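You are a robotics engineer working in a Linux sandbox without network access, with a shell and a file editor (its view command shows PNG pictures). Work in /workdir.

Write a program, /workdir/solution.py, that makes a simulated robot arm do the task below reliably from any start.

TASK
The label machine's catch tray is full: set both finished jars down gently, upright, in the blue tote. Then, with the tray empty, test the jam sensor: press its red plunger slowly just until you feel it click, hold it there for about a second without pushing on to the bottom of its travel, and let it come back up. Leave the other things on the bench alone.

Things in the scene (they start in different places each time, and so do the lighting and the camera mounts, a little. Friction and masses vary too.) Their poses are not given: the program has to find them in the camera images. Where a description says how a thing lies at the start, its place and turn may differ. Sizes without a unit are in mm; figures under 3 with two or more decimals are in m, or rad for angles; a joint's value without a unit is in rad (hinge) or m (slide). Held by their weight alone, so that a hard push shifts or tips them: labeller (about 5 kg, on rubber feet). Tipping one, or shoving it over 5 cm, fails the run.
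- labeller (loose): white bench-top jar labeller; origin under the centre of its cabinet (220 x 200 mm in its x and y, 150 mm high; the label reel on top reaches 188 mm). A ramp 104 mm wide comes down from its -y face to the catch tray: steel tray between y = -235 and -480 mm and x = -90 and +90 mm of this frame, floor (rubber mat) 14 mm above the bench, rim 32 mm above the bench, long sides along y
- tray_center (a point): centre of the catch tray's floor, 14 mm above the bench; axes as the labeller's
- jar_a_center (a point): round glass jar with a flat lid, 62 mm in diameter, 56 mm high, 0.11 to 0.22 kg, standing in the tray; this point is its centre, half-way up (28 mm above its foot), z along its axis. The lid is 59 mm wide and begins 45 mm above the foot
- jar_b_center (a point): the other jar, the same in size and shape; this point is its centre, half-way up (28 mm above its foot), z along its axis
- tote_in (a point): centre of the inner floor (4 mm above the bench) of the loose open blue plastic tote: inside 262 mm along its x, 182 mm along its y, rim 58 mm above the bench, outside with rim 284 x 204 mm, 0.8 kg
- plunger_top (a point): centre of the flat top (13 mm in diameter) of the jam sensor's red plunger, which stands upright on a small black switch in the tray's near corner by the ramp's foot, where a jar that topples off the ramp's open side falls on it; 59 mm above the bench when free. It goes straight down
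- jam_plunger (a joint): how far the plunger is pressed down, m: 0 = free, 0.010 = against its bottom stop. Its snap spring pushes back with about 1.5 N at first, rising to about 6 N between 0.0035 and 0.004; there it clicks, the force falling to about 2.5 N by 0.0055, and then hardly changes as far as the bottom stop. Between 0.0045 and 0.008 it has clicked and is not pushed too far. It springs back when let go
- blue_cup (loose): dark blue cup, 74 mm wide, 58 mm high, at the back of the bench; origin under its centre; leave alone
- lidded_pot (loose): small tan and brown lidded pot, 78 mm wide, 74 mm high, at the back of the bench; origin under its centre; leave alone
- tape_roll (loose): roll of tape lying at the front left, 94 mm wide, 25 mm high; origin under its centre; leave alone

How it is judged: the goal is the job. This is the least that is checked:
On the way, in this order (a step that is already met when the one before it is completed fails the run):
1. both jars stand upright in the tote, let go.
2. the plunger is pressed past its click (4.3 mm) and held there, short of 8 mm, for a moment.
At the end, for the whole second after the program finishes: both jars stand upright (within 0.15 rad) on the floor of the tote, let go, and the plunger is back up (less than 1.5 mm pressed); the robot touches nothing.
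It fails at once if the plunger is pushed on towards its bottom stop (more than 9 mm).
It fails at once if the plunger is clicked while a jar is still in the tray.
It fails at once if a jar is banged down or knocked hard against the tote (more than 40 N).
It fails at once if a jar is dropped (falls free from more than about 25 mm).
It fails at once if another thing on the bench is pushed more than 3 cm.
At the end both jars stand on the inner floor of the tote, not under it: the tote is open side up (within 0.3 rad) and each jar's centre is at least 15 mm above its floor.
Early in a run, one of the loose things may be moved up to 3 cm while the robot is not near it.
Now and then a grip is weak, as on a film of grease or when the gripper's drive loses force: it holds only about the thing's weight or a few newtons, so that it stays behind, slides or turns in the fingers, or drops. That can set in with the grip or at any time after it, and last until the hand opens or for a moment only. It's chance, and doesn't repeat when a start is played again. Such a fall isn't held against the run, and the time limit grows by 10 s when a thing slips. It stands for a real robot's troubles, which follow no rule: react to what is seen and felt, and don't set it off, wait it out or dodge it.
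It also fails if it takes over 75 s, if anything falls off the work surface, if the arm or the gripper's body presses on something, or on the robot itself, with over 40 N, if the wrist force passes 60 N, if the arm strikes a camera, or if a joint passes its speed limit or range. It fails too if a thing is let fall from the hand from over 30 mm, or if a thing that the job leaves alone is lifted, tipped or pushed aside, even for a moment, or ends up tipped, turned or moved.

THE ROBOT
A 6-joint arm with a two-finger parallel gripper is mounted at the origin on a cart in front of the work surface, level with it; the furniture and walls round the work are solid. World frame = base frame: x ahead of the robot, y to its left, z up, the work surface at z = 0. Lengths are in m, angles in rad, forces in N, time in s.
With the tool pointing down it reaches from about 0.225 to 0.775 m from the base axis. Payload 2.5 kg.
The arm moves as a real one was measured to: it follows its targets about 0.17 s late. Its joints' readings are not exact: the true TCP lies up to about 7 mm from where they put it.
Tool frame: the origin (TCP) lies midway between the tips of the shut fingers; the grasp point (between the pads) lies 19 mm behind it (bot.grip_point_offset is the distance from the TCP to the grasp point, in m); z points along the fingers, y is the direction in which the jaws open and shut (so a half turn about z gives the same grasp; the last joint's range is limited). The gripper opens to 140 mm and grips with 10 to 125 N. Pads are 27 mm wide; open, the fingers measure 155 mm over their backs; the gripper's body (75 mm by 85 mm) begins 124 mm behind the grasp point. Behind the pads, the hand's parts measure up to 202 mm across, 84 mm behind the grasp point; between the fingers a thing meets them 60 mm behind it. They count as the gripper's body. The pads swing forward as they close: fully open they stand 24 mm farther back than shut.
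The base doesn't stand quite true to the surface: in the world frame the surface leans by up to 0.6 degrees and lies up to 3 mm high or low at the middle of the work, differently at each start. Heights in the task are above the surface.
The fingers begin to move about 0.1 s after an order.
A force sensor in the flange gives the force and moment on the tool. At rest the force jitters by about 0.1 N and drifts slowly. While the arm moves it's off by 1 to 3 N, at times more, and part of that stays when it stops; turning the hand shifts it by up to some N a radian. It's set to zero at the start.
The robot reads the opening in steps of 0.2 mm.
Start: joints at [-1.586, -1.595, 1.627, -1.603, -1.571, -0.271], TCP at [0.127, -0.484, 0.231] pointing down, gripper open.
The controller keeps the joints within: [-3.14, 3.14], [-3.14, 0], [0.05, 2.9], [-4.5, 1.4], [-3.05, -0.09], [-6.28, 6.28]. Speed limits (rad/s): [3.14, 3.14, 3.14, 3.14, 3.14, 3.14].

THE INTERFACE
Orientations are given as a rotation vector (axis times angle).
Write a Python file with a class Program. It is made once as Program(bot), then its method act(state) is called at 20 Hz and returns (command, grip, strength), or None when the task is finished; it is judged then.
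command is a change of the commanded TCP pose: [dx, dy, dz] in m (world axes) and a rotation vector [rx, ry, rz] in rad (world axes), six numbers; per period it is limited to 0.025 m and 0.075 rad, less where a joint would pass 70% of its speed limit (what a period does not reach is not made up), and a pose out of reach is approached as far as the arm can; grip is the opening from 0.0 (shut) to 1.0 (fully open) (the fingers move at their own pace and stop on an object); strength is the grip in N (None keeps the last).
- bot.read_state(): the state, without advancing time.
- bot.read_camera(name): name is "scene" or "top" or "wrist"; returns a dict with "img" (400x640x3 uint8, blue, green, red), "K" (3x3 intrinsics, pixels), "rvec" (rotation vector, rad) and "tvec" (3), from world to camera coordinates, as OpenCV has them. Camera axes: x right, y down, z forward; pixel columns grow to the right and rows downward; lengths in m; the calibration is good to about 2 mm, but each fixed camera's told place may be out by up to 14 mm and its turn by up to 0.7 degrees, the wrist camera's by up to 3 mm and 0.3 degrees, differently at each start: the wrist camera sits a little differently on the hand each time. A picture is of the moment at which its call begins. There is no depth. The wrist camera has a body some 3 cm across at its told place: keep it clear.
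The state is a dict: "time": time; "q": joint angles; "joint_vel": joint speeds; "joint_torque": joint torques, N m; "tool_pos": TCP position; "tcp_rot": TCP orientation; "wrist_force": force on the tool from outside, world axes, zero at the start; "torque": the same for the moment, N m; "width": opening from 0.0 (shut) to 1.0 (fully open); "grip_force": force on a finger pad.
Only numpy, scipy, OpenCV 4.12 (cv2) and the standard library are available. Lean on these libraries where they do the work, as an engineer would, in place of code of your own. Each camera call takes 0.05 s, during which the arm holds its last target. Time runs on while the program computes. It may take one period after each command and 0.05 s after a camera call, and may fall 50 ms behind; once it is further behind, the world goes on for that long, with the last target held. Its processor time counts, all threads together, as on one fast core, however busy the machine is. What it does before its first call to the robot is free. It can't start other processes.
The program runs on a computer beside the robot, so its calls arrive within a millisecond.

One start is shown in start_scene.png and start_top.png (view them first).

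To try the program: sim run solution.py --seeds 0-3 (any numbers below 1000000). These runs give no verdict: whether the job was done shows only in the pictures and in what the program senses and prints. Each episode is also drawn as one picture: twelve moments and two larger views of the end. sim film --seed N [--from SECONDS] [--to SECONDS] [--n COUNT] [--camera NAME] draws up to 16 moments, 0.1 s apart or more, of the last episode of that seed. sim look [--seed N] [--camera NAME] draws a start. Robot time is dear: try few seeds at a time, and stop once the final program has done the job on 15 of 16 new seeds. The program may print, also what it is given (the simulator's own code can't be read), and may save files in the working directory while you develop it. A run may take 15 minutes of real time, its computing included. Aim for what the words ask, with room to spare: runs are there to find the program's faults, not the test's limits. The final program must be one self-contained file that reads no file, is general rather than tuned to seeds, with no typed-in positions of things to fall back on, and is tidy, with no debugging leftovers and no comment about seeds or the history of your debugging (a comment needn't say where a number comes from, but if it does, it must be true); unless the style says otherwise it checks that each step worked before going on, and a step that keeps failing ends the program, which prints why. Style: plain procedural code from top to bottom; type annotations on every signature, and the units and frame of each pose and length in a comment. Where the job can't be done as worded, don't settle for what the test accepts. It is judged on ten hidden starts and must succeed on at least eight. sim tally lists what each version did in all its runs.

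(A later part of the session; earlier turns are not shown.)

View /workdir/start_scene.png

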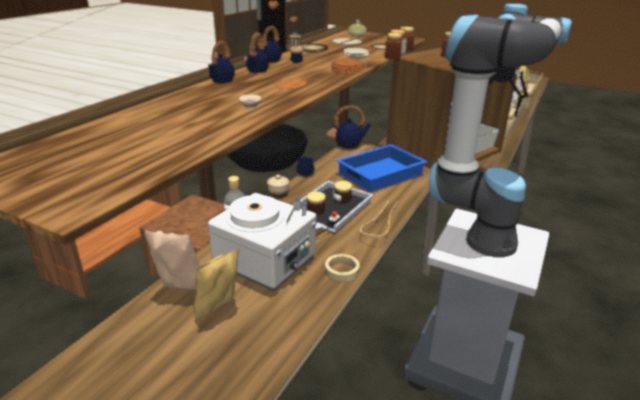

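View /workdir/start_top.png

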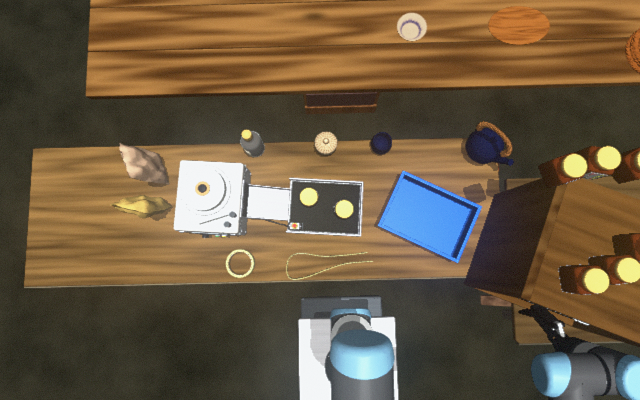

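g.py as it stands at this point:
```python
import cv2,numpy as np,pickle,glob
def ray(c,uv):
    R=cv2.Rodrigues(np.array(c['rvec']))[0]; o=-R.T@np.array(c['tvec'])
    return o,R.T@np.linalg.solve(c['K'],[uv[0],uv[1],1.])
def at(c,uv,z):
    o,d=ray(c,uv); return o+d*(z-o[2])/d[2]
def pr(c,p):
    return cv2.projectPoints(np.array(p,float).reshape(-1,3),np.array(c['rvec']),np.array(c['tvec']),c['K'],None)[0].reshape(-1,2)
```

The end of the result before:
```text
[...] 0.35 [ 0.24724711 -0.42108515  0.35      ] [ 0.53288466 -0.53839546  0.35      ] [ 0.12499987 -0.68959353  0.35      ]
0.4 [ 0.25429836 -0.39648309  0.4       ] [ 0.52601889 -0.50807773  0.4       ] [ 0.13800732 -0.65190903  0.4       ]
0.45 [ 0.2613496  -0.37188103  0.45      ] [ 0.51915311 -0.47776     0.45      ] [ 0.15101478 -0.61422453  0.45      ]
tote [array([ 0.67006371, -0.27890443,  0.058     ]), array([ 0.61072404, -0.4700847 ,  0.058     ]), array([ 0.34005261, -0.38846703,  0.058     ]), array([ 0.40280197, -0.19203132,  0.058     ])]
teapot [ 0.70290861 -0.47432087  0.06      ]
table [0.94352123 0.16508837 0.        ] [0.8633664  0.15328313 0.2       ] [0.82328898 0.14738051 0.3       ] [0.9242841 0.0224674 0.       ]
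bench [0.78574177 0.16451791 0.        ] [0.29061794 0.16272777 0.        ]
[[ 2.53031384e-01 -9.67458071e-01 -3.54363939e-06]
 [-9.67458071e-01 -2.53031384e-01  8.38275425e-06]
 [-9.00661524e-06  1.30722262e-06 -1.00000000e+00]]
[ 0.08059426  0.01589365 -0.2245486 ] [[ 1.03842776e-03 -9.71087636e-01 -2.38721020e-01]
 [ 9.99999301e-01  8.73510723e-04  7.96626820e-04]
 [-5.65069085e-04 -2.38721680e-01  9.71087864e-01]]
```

```bash
cd /workdir; mkdir -p L; for s in $(seq 0 47); do p=$(sim look --seed $s --camera top | awk '{print $2}'); mv $p L/$s.png; done
python3 -c "
import cv2,numpy as np
im=[cv2.imread(f'L/{i}.png')[130:300,250:520] for i in range(48)]
cv2.imwrite('m.png',np.vstack([np.hstack(im[i:i+6]) for i in range(0,48,6)]))
"
```

View /workdir/m.png

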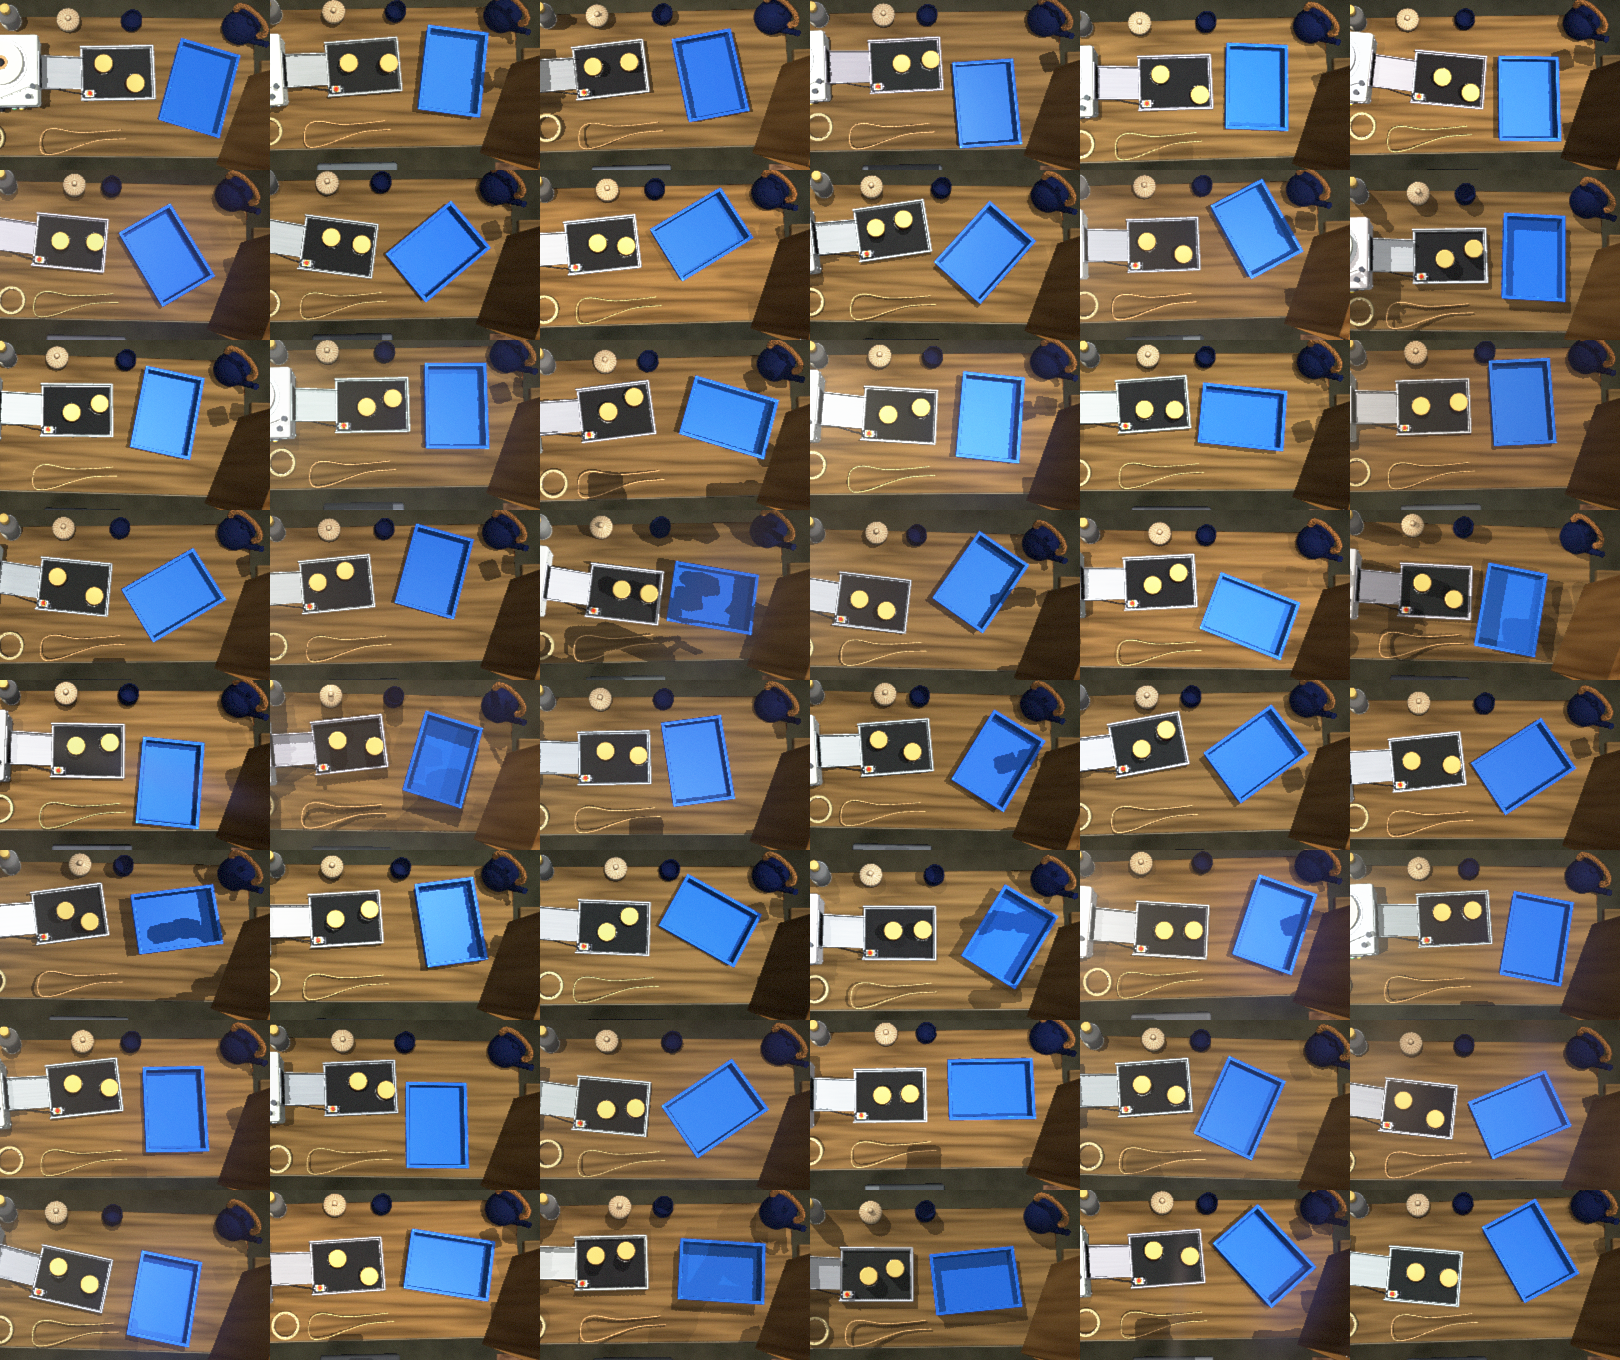

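```bash
cd /workdir; cat > arm.py <<'E'
import numpy as np
from scipy.spatial.transform import Rotation as Ro
def T(p,q=(1,0,0,0)):
    M=np.eye(4);M[:3,3]=p;M[:3,:3]=Ro.from_quat([*q[1:],q[0]]).as_matrix();return M
def R(ax,a):
    M=np.eye(4);M[:3,:3]=Ro.from_rotvec(np.eye(3)[ax]*a).as_matrix();return M
def frames(q):
    s=T([0,0,0],(0,0,0,1))@T([0,0,.163])@R(2,q[0]+np.pi)
    u=s@T([0,.138,0],(1,0,1,0))@R(1,q[1])
    f=u@T([0,-.131,.425])@R(1,q[2])
    w1=f@T([0,0,.392],(1,0,1,0))@R(1,q[3])
    w2=w1@T([0,.127,0])@R(2,q[4])
    w3=w2@T([0,0,.1])@R(1,q[5])
    return s,u,f,w1,w2,w3
def ikdown(p):
    r=np.hypot(*p[:2]);q1=np.arctan2(p[1],p[0])-np.arcsin(.134/r)
    rr=np.sqrt(r*r-.134**2)-.1;h=p[2]+.344-.163
    D=np.hypot(rr,h);q3=np.arccos((D*D-.425**2-.392**2)/(2*.425*.392))
    q2=-(np.arctan2(h,rr)+np.arctan2(.392*np.sin(q3),.425+.392*np.cos(q3)))
    return [q1,q2,q3,-np.pi/2-q2-q3,-np.pi/2,0]
def balls(q):
    s,u,f,w1,w2,w3=frames(q);o=[]
    for M,a,b,r in [(u,(0,0,0),(0,0,.425),.055),(f,(0,.02,0),(0,.14,0),.058),(f,(0,0,0),(0,0,.39),.04),(w1,(0,-.02,0),(0,.12,0),.042),(w2,(0,0,-.01),(0,0,.11),.042),(w2,(0,-.02,.1),(0,.1,.1),.042)]:
        for t in np.linspace(0,1,12):
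            o.append([*(M@[*(np.array(a)*(1-t)+np.array(b)*t),1])[:3],r])
    return np.array(o)
C=np.array([.255,-.398]);A=np.array([.549,-.521])-C;A/=np.linalg.norm(A);B=np.array([A[1],-A[0]])
def cab(P):
    d=P[:,:2]-C
    e=np.c_[np.maximum(-d@A,d@A-.32),-d@B,P[:,2]-.40]
    return np.linalg.norm(np.maximum(e,0),axis=1)+np.minimum(e.max(1),0)
def clear(p):
    b=balls(ikdown(p));return (cab(b)-b[:,3]).min()
if __name__=="__main__":
    q=[-1.586304,-1.5945,1.627212,-1.6035,-1.5708,-.27132]
    print(frames(q)[-1]@[0,.344,0,1],ikdown([.1265,-.4837,.231]),B)
    ys=np.arange(-.2,-.42,-.02);print('    ',(ys*1000).round())
    for x in np.arange(.34,.7,.03): print(round(x,2),np.array([clear([x,y,.03])*1000 for y in ys]).round())
E
python3 arm.py
python3 - <<'E'
import sys;sys.path.insert(0,'/workdir')
import os;os.chdir('/workdir')
from g import *
d=pickle.load(open(glob.glob('d/s0*')[0],'rb'));T=d['top']
sift=cv2.SIFT_create();k0,d0=sift.detectAndCompute(T['img'],None)
out=[]
for i in range(48):
    im=cv2.imread(f'L/{i}.png')
    k,dd=sift.detectAndCompute(im,None)
    m=[a for a,b in cv2.BFMatcher().knnMatch(dd,d0,k=2) if a.distance<.7*b.distance]
    H,_=cv2.estimateAffinePartial2D(np.float32([k[a.queryIdx].pt for a in m]),np.float32([k0[a.trainIdx].pt for a in m]))
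    hsv=cv2.cvtColor(im,cv2.COLOR_BGR2HSV)
    mk=cv2.inRange(hsv,(98,110,70),(116,255,255))
    c=max(cv2.findContours(mk,0,1)[0],key=cv2.contourArea).reshape(-1,2)
    P=np.array([at(T,H@[*p,1],.058)[:2] for p in c],np.float32)
    r=cv2.minAreaRect(P);a=r[2]+(90 if r[1][0]<r[1][1] else 0)
    out.append([*r[0],np.radians(a)])
    y=cv2.inRange(hsv,(15,60,170),(35,200,255))
    n,l,s,ce=cv2.connectedComponentsWithStats(y)
    J=[j for j in range(n) if 150<s[j,4]<400 and 280<ce[j,0]<400 and 170<ce[j,1]<240]
    print(i,np.round(r[0],3),np.round(sorted(r[1]),3),round(a),[(at(T,H@[*ce[j],1],.07)[:2].round(3).tolist(),hsv[int(ce[j,1]),int(ce[j,0])].tolist()) for j in J],hsv[int(c[:,1].mean()),int(c[:,0].mean())])
np.save('totes.npy',out)
E
```

```text
[ 0.12651266 -0.48373431  0.23105896  1.        ] [np.float64(-1.5863339986101526), np.float64(-1.5945919271721662), np.float64(1.6274541724630263), np.float64(-1.6036585720857566), -1.5707963267948966, 0] [-0.3859518  -0.92251895]
     [-200. -220. -240. -260. -280. -300. -320. -340. -360. -380. -400.]
0.34 [161. 149. 131. 113.  94.  75.  57.  38.  19.   1. -18.]
0.37 [139. 126. 113. 100.  87.  73.  60.  47.  31.  13.  -6.]
0.4 [122. 109.  94.  80.  66.  51.  37.  23.  10.  -4. -19.]
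0.43 [112.  97.  83.  68.  53.  37.  22.   6. -10. -26. -40.]
0.46 [109.  94.  80.  65.  50.  35.  21.   6.  -9. -24. -39.]
0.49 [113.  99.  85.  70.  56.  41.  26.  11.  -4. -19. -34.]
0.52 [121. 106.  91.  77.  62.  47.  32.  17.   2. -13. -28.]
0.55 [128. 113.  99.  84.  69.  54.  39.  24.   9.  -6. -22.]
0.58 [136. 121. 106.  91.  76.  61.  46.  31.  16.   0. -15.]
0.61 [145. 130. 115.  99.  84.  69.  54.  38.  23.   8.  -8.]
0.64 [154. 138. 123. 108.  92.  77.  62.  46.  31.  15.  -0.]
0.67 [163. 148. 132. 116. 101.  85.  70.  54.  39.  23.   7.]
0 [ 0.508 -0.33 ] [0.207 0.284] 163 [([0.587, -0.014], [26, 114, 252]), ([0.521, -0.118], [26, 118, 252])] [108 199 238]
1 [ 0.529 -0.309] [0.208 0.286] 170 [([0.562, 0.035], [26, 121, 253]), ([0.558, -0.097], [26, 118, 254])] [107 189 247]
2 [ 0.519 -0.254] [0.208 0.285] 8 [([0.572, 0.016], [26, 118, 253]), ([0.561, 0.138], [27, 114, 253]), ([0.422, -0.071], [17, 148, 176])] [108 200 241]
3 [ 0.43  -0.259] [0.208 0.284] 2 [([0.579, -0.08], [28, 100, 255]), ([0.568, 0.018], [29, 92, 255])] [107 174 245]
4 [ 0.514 -0.279] [0.205 0.284] 176 [([0.564, 0.035], [30, 82, 253]), ([0.492, -0.091], [30, 86, 253])] [104 188 254]
5 [ 0.457 -0.284] [0.207 0.284] 178 [([0.534, 0.004], [30, 83, 253]), ([0.479, -0.089], [30, 85, 253]), ([0.474, 0.174], [16, 148, 177])] [105 169 254]
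6 [ 0.498 -0.244] [0.207 0.284] 30 [([0.541, 0.111], [30, 84, 246]), ([0.538, -0.005], [30, 87, 245])] [109 176 247]
7 [ 0.503 -0.269] [0.202 0.284] 128 [([0.553, 0.079], [29, 102, 250]), ([0.528, -0.02], [29, 100, 251])] [107 194 249]
8 [ 0.575 -0.237] [0.202 0.284] 119 [([0.555, 0.112], [30, 88, 253]), ([0.542, 0.018], [30, 92, 253])] [107 184 247]
9 [ 0.512 -0.255] [0.206 0.289] 137 [([0.622, 0.02], [30, 85, 253]), ([0.636, -0.163], [18, 139, 185]), ([0.593, 0.114], [30, 82, 254]), ([0.47, 0.104], [17, 143, 164])] [107 174 250]
10 [ 0.579 -0.305] [0.21  0.283] 26 [([0.547, 0.065], [27, 104, 254]), ([0.5, -0.055], [28, 96, 255])] [105 173 252]
11 [ 0.522 -0.286] [0.209 0.287] 177 [([0.549, -0.088], [24, 125, 247]), ([0.515, 0.007], [24, 123, 248])] [108 200 247]
12 [ 0.555 -0.262] [0.207 0.286] 169 [([0.579, -0.031], [30, 79, 254]), ([0.547, 0.064], [30, 80, 254])] [105 163 254]
13 [ 0.546 -0.296] [0.21  0.285] 178 [([0.574, -0.087], [28, 96, 254]), ([0.548, -0.001], [28, 93, 255])] [107 176 249]
14 [ 0.534 -0.309] [0.206 0.288] 71 [([0.612, 0.002], [26, 111, 254]), ([0.566, 0.089], [26, 109, 254])] [106 184 250]
15 [ 0.524 -0.273] [0.21  0.286] 173 [([0.636, -0.081], [16, 128, 184]), ([0.558, -0.043], [30, 71, 252]), ([0.537, 0.065], [30, 70, 253])] [102 147 253]
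16 [ 0.522 -0.222] [0.205 0.287] 83 [([0.55, 0.108], [30, 86, 253]), ([0.548, 0.007], [30, 87, 253]), ([0.467, 0.052], [17, 142, 182])] [105 188 254]
17 [ 0.564 -0.253] [0.206 0.287] 1 [([0.565, -0.045], [26, 120, 249]), ([0.555, 0.079], [27, 120, 249])] [108 184 227]
18 [ 0.499 -0.254] [0.207 0.289] 119 [([0.567, 0.137], [26, 116, 253]), ([0.499, 0.014], [27, 114, 253])] [107 185 245]
19 [ 0.58  -0.251] [0.206 0.287] 162 [([0.589, 0.053], [27, 107, 253]), ([0.552, 0.148], [26, 110, 253])] [108 190 239]
20 [ 0.483 -0.275] [0.206 0.286] 79 [([0.516, 0.03], [25, 121, 248]), ([0.5, -0.061], [24, 124, 246])] [109 188 227]
21 [ 0.577 -0.276] [0.206 0.288] 145 [([0.509, 0.133], [27, 108, 252]), ([0.473, 0.043], [27, 103, 252])] [107 178 246]
22 [ 0.458 -0.249] [0.205 0.285] 69 [([0.601, -0.01], [30, 90, 253]), ([0.558, 0.077], [30, 87, 253]), ([0.469, 0.044], [16, 144, 182])] [104 170 254]
23 [ 0.459 -0.25 ] [0.205 0.282] 170 [([0.541, 0.048], [24, 133, 248]), ([0.488, -0.057], [24, 130, 249])] [108 196 240]
24 [ 0.437 -0.237] [0.208 0.287] 173 [([0.622, 0.204], [17, 132, 182]), ([0.569, -0.039], [30, 81, 246]), ([0.559, 0.073], [30, 82, 245])] [107 175 246]
25 [ 0.525 -0.28 ] [0.204 0.282] 163 [([0.582, 0.073], [27, 109, 253]), ([0.564, -0.051], [26, 112, 253])] [108 189 240]
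26 [ 0.524 -0.221] [0.207 0.288] 7 [([0.558, 0.089], [27, 105, 253]), ([0.541, -0.022], [27, 104, 253])] [108 168 249]
27 [ 0.515 -0.335] [0.204 0.285] 148 [([0.578, 0.068], [27, 116, 252]), ([0.538, -0.045], [27, 112, 252])] [110 204 160]
28 [ 0.532 -0.292] [0.204 0.286] 124 [([0.619, 0.002], [29, 82, 254]), ([0.558, 0.084], [29, 87, 254]), ([0.421, -0.082], [16, 139, 178])] [107 178 252]
29 [ 0.519 -0.261] [0.207 0.288] 122 [([0.538, 0.113], [27, 114, 253]), ([0.524, -0.021], [26, 115, 254])] [108 189 239]
30 [ 0.547 -0.272] [0.206 0.288] 97 [([0.573, 0.103], [24, 121, 247]), ([0.536, 0.021], [24, 120, 247])] [109 185 248]
31 [ 0.549 -0.302] [0.207 0.284] 7 [([0.59, -0.032], [30, 69, 254]), ([0.558, 0.082], [30, 74, 254])] [103 158 254]
32 [ 0.557 -0.27 ] [0.206 0.284] 60 [([0.572, 0.0], [30, 92, 247]), ([0.521, 0.076], [31, 92, 247])] [106 195 248]
33 [ 0.523 -0.334] [0.211 0.29 ] 147 [([0.665, 0.201], [18, 136, 176]), ([0.548, -0.041], [28, 98, 253]), ([0.547, 0.058], [28, 95, 253])] [107 196 253]
34 [ 0.513 -0.333] [0.207 0.286] 158 [([0.502, -0.063], [30, 90, 252]), ([0.505, 0.034], [30, 93, 252])] [106 166 254]
35 [ 0.499 -0.31 ] [0.205 0.284] 169 [([0.591, -0.099], [25, 118, 250]), ([0.585, 0.003], [26, 115, 252])] [108 191 244]
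36 [ 0.5   -0.251] [0.209 0.286] 0 [([0.654, 0.227], [17, 134, 173]), ([0.59, 0.088], [29, 102, 251]), ([0.574, -0.034], [29, 104, 251]), ([0.471, 0.033], [16, 139, 176])] [108 184 248]
37 [ 0.456 -0.236] [0.206 0.283] 180 [([0.598, 0.025], [28, 110, 250]), ([0.569, -0.069], [28, 110, 250])] [107 195 248]
38 [ 0.51 -0.25] [0.207 0.29 ] 123 [([0.51, 0.013], [28, 108, 246]), ([0.507, 0.11], [28, 111, 246])] [107 192 244]
39 [ 0.539 -0.282] [0.207 0.289] 89 [([0.621, 0.194], [17, 138, 179]), ([0.529, -0.007], [29, 93, 253]), ([0.526, 0.087], [29, 92, 253])] [107 196 251]
40 [ 0.509 -0.195] [0.206 0.286] 156 [([0.58, 0.128], [28, 96, 254]), ([0.547, 0.015], [28, 96, 254])] [107 183 246]
41 [ 0.494 -0.249] [0.206 0.287] 112 [([0.542, 0.135], [26, 109, 253]), ([0.48, 0.031], [27, 108, 254])] [107 182 246]
42 [ 0.45  -0.242] [0.208 0.289] 170 [([0.548, 0.113], [30, 86, 251]), ([0.491, 0.009], [30, 89, 250])] [106 171 252]
43 [ 0.523 -0.285] [0.205 0.286] 79 [([0.552, 0.089], [29, 96, 254]), ([0.491, -0.014], [30, 87, 254])] [106 172 252]
44 [ 0.512 -0.277] [0.205 0.287] 85 [([0.586, 0.04], [25, 119, 253]), ([0.572, 0.142], [25, 120, 252])] [109 199 220]
45 [ 0.496 -0.243] [0.206 0.286] 95 [([0.542, 0.024], [24, 131, 243]), ([0.518, 0.113], [24, 129, 245])] [109 203 222]
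46 [ 0.545 -0.282] [0.209 0.286] 39 [([0.571, 0.083], [29, 101, 251]), ([0.549, -0.036], [29, 100, 251])] [107 189 252]
47 [ 0.566 -0.266] [0.212 0.288] 26 [([0.509, 0.114], [28, 99, 252]), ([0.485, 0.006], [28, 103, 252])] [107 197 245]
```

```bash
cd /workdir; cat > probe2.py <<'E'
import numpy as np, cv2, pickle, os, glob
from scipy.spatial.transform import Rotation as Ro
def at(c,uv,z):
    R=cv2.Rodrigues(np.array(c['rvec']))[0]; o=-R.T@np.array(c['tvec'])
    d=R.T@np.linalg.solve(c['K'],[uv[0],uv[1],1.]); return o+d*(z-o[2])/d[2]
class Program:
    def __init__(s,bot):
        s.bot=bot; s.log=[]; s.pics=[]; s.g=s.run(); s.grip=1.
    def act(s,st):
        s.st=st; s.log.append(st)
        r=next(s.g,None)
        if r is None:
            pickle.dump((s.log,s.pics),open(f'/workdir/d/p{len(glob.glob("/workdir/d/p*"))}.pkl','wb'))
        return r
    def go(s,f,T,w=8):
        n=int(T/.05)
        for i in range(1,n+1):
            t=i/n; p=np.array(f(t*t*(3-2*t))); d=p-s.p; s.p=p
            yield [*d[:3],0,0,d[3]],s.grip,30
        for i in range(w): yield [0]*6,s.grip,30
    def line(s,p,T,w=8):
        a=s.p.copy(); p=np.array(p); yield from s.go(lambda t:a+(p-a)*t,T,w)
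    def pic(s,n='wrist'):
        c=s.bot.read_camera(n); s.pics.append((c,s.st)); return c
    def run(s):
        T=s.pic('top'); hsv=cv2.cvtColor(T['img'],cv2.COLOR_BGR2HSV)
        n,l,st,ce=cv2.connectedComponentsWithStats(cv2.inRange(hsv,(21,50,190),(35,200,255)))
        J=[at(T,ce[j],.07) for j in range(n) if 150<st[j,4]<400 and 280<ce[j,0]<400 and 170<ce[j,1]<240]
        to=at(T,np.argwhere(cv2.inRange(hsv,(98,110,70),(116,255,255))[:290]).mean(0)[::-1],.05)
        p=s.st['tool_pos']; b=np.arctan2(p[1],p[0]); s.p=np.array([*p,b]); s.grip=.65
        yield from s.line([.32*np.cos(b),.32*np.sin(b),.23,b],.9,0)
        yield from s.go(lambda t:[.32*np.cos(b+(-.35-b)*t),.32*np.sin(b+(-.35-b)*t),.23,b+(-.35-b)*t],1.2,0)
        yield from s.line([to[0],to[1]+.04,.11,0],1.3); s.pic()
        m=np.mean(J,0)
        yield from s.line([m[0]-.06,m[1],.13,0],1.4); s.pic()
        yield from s.line([J[0][0],J[0][1],.11,0],.8); s.pic()
        yield from s.line([J[0][0],J[0][1],.11,1.57],1.7); s.pic()
        s.grip=0
        yield from s.line([m[0]-.07,m[1]+.08,.11,0],1.7); s.pic(); s.pic('scene')
E
sim run probe2.py --seeds 20; sim run probe2.py --seeds 15; ls pics d
python3 -c "
import cv2,numpy as np,pickle
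R=[]
for k in (0,1):
    l,p=pickle.load(open(f'd/p{k}.pkl','rb')); R.append([c['img'] for c,s in p[1:]])
cv2.imwrite('m.png',np.vstack([np.hstack(r[i:i+3]) for r in R for i in (0,3)]))
for s in l[::4]: print(round(s['time'],2),s['tool_pos'].round(4),s['wrist_force'].round(2),round(s['width'],3))
"
```

View /workdir/m.png

```text
seed 20: ran (12.55 s)
  peaks (forces smoothed over 0.04 s; joint_speed as a share of its limit): {'wrist_N': 1.45, 'joint_speed': 0.44}
seed 20 drawn, picture: /workdir/pics/film_2_20.png
1 run
seed 15: ran (12.55 s)
  peaks (forces smoothed over 0.04 s; joint_speed as a share of its limit): {'wrist_N': 1.43, 'joint_speed': 0.5}
seed 15 drawn, picture: /workdir/pics/film_3_15.png
1 run
d:
p0.pkl
p1.pkl
s0_860.pkl

pics:
film_2_20.png
film_3_15.png
look_1.png
look_2.png
look_3.png
look_4.png
look_5.png
look_6.png
look_7.png
0.0 [ 0.1265 -0.4837  0.2312] [0. 0. 0.] 1.0
0.25 [ 0.1254 -0.4795  0.231 ] [ 0.32 -1.59 -0.27] 0.84
0.45 [ 0.1173 -0.4492  0.2312] [ 0.08  0.21 -0.53] 0.65
0.65 [ 0.1035 -0.3976  0.2314] [0.73 0.48 0.81] 0.65
0.85 [ 0.0899 -0.3456  0.2312] [-0.09  0.82 -0.24] 0.65
1.05 [ 0.0827 -0.3156  0.2305] [-0.63  1.01 -0.14] 0.65
1.25 [ 0.098  -0.3053  0.2301] [-1.83  0.43 -0.14] 0.65
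1.45 [ 0.1456 -0.2851  0.23  ] [-1.32 -0.59 -0.46] 0.65
1.65 [ 0.2066 -0.2444  0.23  ] [-0.21 -1.69 -0.34] 0.65
1.85 [ 0.2586 -0.1886  0.23  ] [-0.8  -0.2  -0.31] 0.65
2.05 [ 0.2892 -0.1371  0.23  ] [-0.68  0.94  0.86] 0.65
2.25 [ 0.3002 -0.1139  0.2296] [-2.11  0.51  0.35] 0.65
2.45 [ 0.3168 -0.1191  0.2218] [-2.88  0.83  0.88] 0.65
2.65 [ 0.3522 -0.1383  0.2035] [-2.67  0.11  0.63] 0.65
2.85 [ 0.4    -0.1645  0.1786] [-2.74  0.03 -0.23] 0.65
3.05 [ 0.4506 -0.1921  0.1518] [-1.72 -0.56  0.43] 0.65
3.25 [ 0.4941 -0.2157  0.1283] [-2.   -0.34 -0.22] 0.65
3.45 [ 0.5205 -0.2299  0.1137] [-1.7  -0.62  0.34] 0.65
3.65 [ 0.5269 -0.2333  0.1103] [-3.06  0.14  0.22] 0.65
3.9 [ 0.5276 -0.2337  0.11  ] [-2.92 -0.33  0.39] 0.65
4.1 [ 0.5266 -0.2279  0.1104] [-2.3  -1.24 -0.24] 0.65
4.3 [ 0.522  -0.2015  0.1126] [-2.86 -1.83  0.63] 0.65
4.5 [ 0.5144 -0.1573  0.1163] [-1.97 -1.37 -0.05] 0.65
4.7 [ 0.5051 -0.1046  0.1206] [-1.43 -0.52  0.48] 0.65
4.9 [ 0.4957 -0.0528  0.1247] [-1.97 -0.92  0.51] 0.65
5.1 [ 0.4881 -0.0118  0.1281] [-2.9  -0.28  0.97] 0.65
5.3 [0.484  0.0093 0.1297] [-2.06  0.02  0.11] 0.65
5.5 [0.4833 0.013  0.13  ] [-2.35 -0.69  0.1 ] 0.65
5.75 [0.4833 0.0132 0.13  ] [-2.79 -0.72  0.65] 0.65
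5.95 [0.4912 0.0075 0.1279] [-3.23 -0.05 -0.19] 0.65
6.15 [ 0.5122 -0.0081  0.1221] [-2.23 -0.12  0.73] 0.65
6.35 [ 0.5365 -0.0264  0.1152] [-1.99 -0.32  0.5 ] 0.65
6.55 [ 0.5513 -0.0376  0.1108] [-2.07 -0.97 -0.06] 0.65
6.75 [ 0.554  -0.0397  0.11  ] [-2.44 -0.22  0.5 ] 0.65
7.0 [ 0.5543 -0.0399  0.11  ] [-2.61 -0.28  0.77] 0.65
7.2 [ 0.5544 -0.0399  0.11  ] [-2.33 -0.92  0.12] 0.65
7.4 [ 0.5544 -0.0399  0.11  ] [-2.58 -0.8   0.2 ] 0.65
7.6 [ 0.5544 -0.0399  0.11  ] [-2.63 -1.12  0.22] 0.65
7.8 [ 0.5544 -0.0399  0.11  ] [-3.09 -1.4   0.7 ] 0.65
8.0 [ 0.5544 -0.0399  0.11  ] [-3.23 -1.39  0.55] 0.65
8.2 [ 0.5544 -0.0399  0.11  ] [-2.72 -2.17  0.71] 0.65
8.4 [ 0.5544 -0.0399  0.11  ] [-2.72 -3.12  0.26] 0.65
8.6 [ 0.5544 -0.0399  0.11  ] [-2.6  -2.38  0.16] 0.65
8.8 [ 0.5544 -0.0399  0.11  ] [-1.88 -3.2   0.44] 0.65
9.0 [ 0.5544 -0.0399  0.11  ] [-2.22 -2.96  0.56] 0.65
9.25 [ 0.5538 -0.0389  0.11  ] [-2.28 -3.15  0.48] 0.491
9.45 [ 0.5493 -0.0315  0.11  ] [-2.5  -3.31 -0.13] 0.133
9.65 [ 0.5403 -0.0167  0.11  ] [-2.76 -2.83  0.33] 0.0
9.85 [0.5281 0.0034 0.11  ] [-1.46 -2.23  0.55] 0.0
10.05 [0.5143 0.0262 0.11  ] [-1.37 -1.72  0.27] 0.0
10.25 [0.5004 0.0491 0.11  ] [-3.23 -1.94  1.25] 0.0
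10.45 [0.488  0.0693 0.11  ] [-2.57 -1.66  0.52] 0.0
10.65 [0.4787 0.0845 0.1101] [-3.15 -0.17 -0.08] 0.0
10.85 [0.4741 0.092  0.11  ] [-2.33 -0.51  0.5 ] 0.0
11.05 [0.4733 0.0932 0.11  ] [-2.33 -0.8   0.37] 0.0
```

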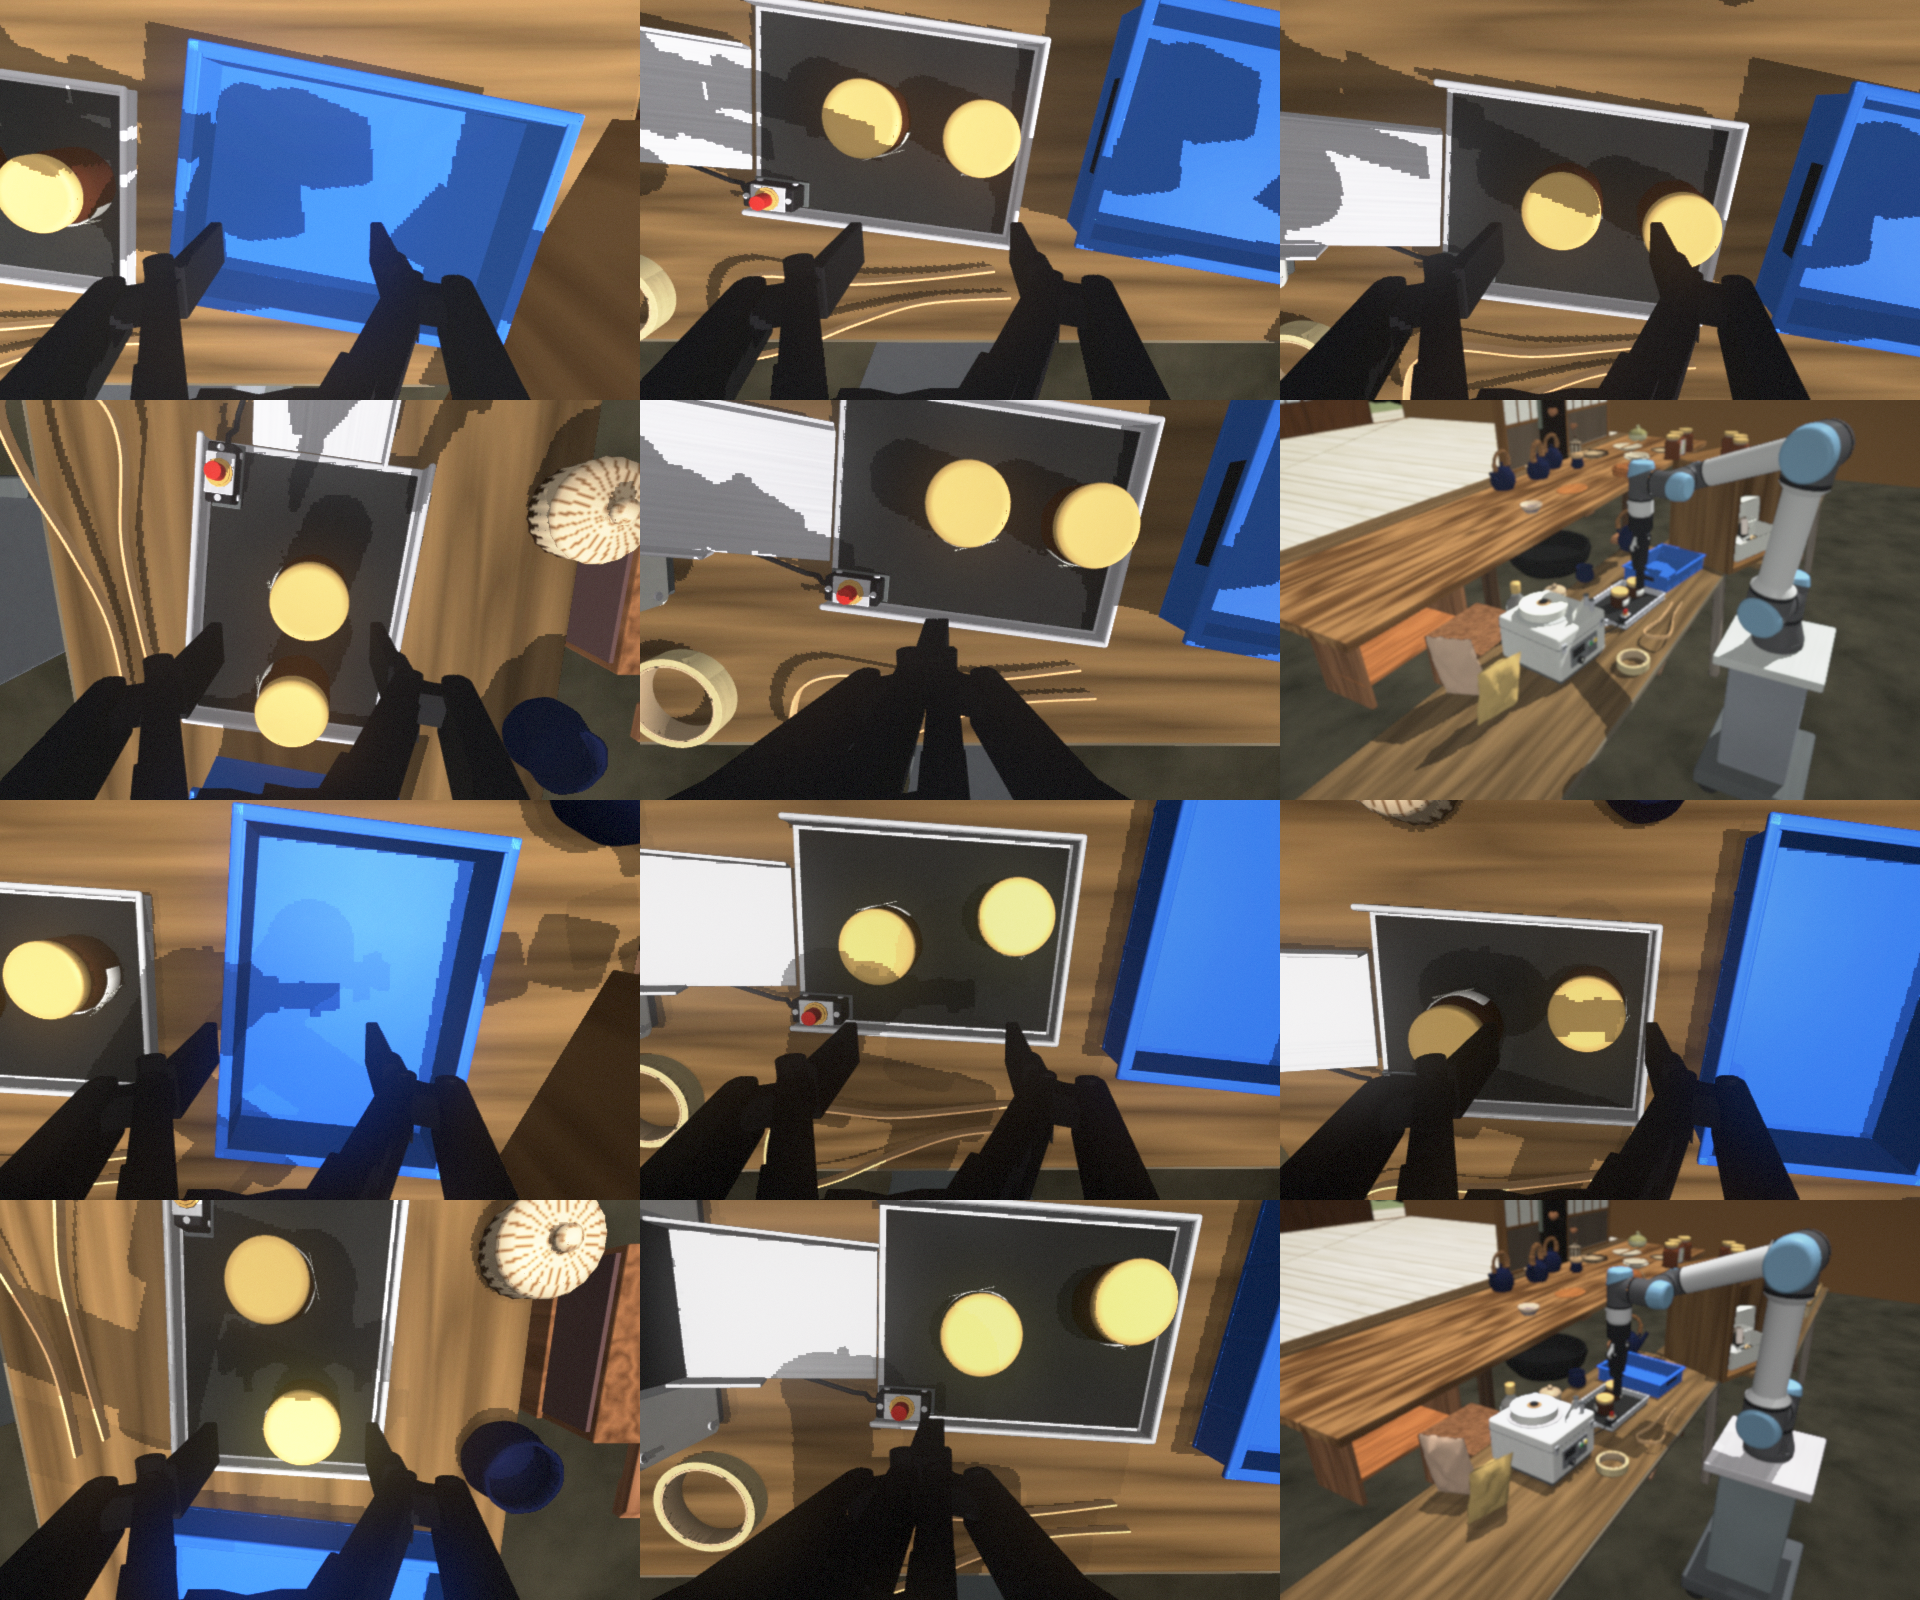

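```bash
cd /workdir; cat > t1.py <<'E'
from g import *
from scipy.optimize import least_squares
V=[];Z=[]
for k in (0,1):
    l,p=pickle.load(open(f'd/p{k}.pkl','rb'))
    for c,s in p[:6]:
        hsv=cv2.cvtColor(c['img'],cv2.COLOR_BGR2HSV)
        m=cv2.inRange(hsv,(19,50,105),(36,200,255))
        m=cv2.morphologyEx(m,cv2.MORPH_OPEN,np.ones((5,5),np.uint8))
        r=cv2.inRange(hsv,(0,150,70),(5,255,255))|cv2.inRange(hsv,(172,150,70),(180,255,255))
        v=c['img'].copy();v[m>0]=(0,255,0);v[r>0]=(255,0,255);V.append(v)
        o=ray(c,(0,0))[0]
        for ct in cv2.findContours(m,0,1)[0]:
            P=np.array([at(c,q,.07)[:2] for q in ct.reshape(-1,2)])
            if not .0018<cv2.contourArea(P.astype('f4'))<.004: continue
            def f(x):
                s=(o[2]-.07)/(o[2]-x[2]); a=o[:2]+(x[:2]-o[:2])*s
                s2=(o[2]-.07)/(o[2]-x[2]+.011); b=o[:2]+(x[:2]-o[:2])*s2
                return np.minimum(np.linalg.norm(P-a,axis=1)-.0295*s,np.linalg.norm(P-b,axis=1)-.0295*s2)+.0004
            rr=least_squares(f,[*P.mean(0),.07],loss='cauchy',f_scale=.001)
            cc=ct.reshape(-1,2).mean(0).astype(int)
            print(k,rr.x.round(4),np.abs(rr.fun).mean().round(5),hsv[cc[1],cc[0]],(rr.x[:2]-o[:2]).round(2))
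        for ct in cv2.findContours(r,0,1)[0]:
            if 30<cv2.contourArea(ct)<900:
                cc=ct.reshape(-1,2).mean(0);print('   red',at(c,cc,.059).round(4),cv2.contourArea(ct),hsv[int(cc[1]),int(cc[0])])
                if hsv[int(cc[1]),int(cc[0]),2]>100 and len(Z)<10:Z.append(cv2.resize(cv2.getRectSubPix(c['img'],(60,60),tuple(cc)),(300,300),interpolation=0))
        print()
cv2.imwrite('m.png',np.vstack([np.hstack(V[i:i+3]) for i in range(0,12,3)]))
cv2.imwrite('z.png',np.hstack(Z[:6]))
E
python3 t1.py
```

View /workdir/m.png

View /workdir/z.png

```text
0 [ 0.3564 -0.8297  0.3004] 0.00727 [ 25 117 251] [-0.03 -0.92]
0 [ 0.5012 -0.0793  0.0327] 0.00095 [ 24 120 248] [ 0.12 -0.17]
0 [0.5162 0.0143 0.0392] 0.00097 [ 25 121 248] [ 0.13 -0.08]
0 [ 0.5868 -0.8243  0.3216] 0.00586 [ 24 126 244] [ 0.2  -0.92]

0 [ 0.5002 -0.0541  0.0683] 0.00084 [ 28  82 255] [-0.06  0.22]

0 [ 0.5036 -0.06    0.0751] 0.00021 [ 25 107 252] [-0.02 -0.01]
0 [0.5193 0.0334 0.0648] 0.00519 [ 24 110 251] [-0.01  0.08]
   red [0.4508 0.1244 0.059 ] 258.5 [  1 189 246]

0 [ 0.501  -0.0626  0.0678] 0.00319 [ 24 114 248] [-0.09 -0.06]
0 [0.5162 0.032  0.0693] 0.00182 [ 24 115 247] [-0.08  0.03]

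0 [ 0.5019 -0.0701  0.0631] 0.00084 [ 25 103 253] [-0.03 -0.17]
0 [0.5181 0.0296 0.0731] 0.00032 [ 24 112 249] [-0.01 -0.07]
   red [0.4507 0.1245 0.059 ] 284.5 [  1 184 241]

0 [0.4028 0.2067 0.1362] 0.0047 [ 16 129 127] [-0.11  0.17]
0 [ 0.5042 -0.0613  0.0731] 0.00038 [ 23 113 247] [-0.01 -0.1 ]
0 [0.5192 0.0311 0.0765] 0.00022 [ 23 117 247] [ 0. -0.]
   red [0.4514 0.1249 0.059 ] 247.5 [  1 186 129]

1 [ 0.3085 -0.6999  0.3267] 0.00505 [ 29 105 253] [-0.06 -0.75]
1 [0.5312 0.0661 0.0832] 0.00067 [ 30  71 253] [0.16 0.01]
1 [ 0.5571 -0.0413  0.0556] 0.00074 [ 30  71 252] [ 0.19 -0.09]
1 [0.7406 0.0935 0.0393] 0.00651 [ 24  48 255] [0.37 0.04]
1 [ 1.2471 -0.2888 -0.162 ] 0.00122 [ 20  57 244] [ 0.88 -0.34]

1 [ 0.5545 -0.0335  0.06  ] 0.00079 [ 27  99 252] [-0.05  0.22]

1 [0.5356 0.0647 0.0697] 0.00026 [ 27 109 236] [-0.03  0.07]
1 [ 0.5585 -0.0438  0.0725] 0.0002 [ 30  82 239] [-0.01 -0.04]
   red [0.4765 0.1253 0.059 ] 197.5 [  1 189 163]

1 [ 0.5563 -0.0435  0.0672] 0.00043 [ 20 133 157] [-0.08  0.01]

1 [ 0.5548 -0.047   0.0737] 0.00033 [ 30  65 254] [-0.02 -0.09]
1 [0.5314 0.0607 0.0698] 0.0003 [ 22 124 237] [-0.04  0.02]

1 [0.5363 0.064  0.0735] 0.00017 [ 30  98 238] [-0.02 -0.01]
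1 [ 0.5592 -0.0478  0.0653] 0.00062 [ 30  98 238] [ 0.01 -0.13]
   red [0.4764 0.1266 0.059 ] 210.5 [  1 185 145]
```

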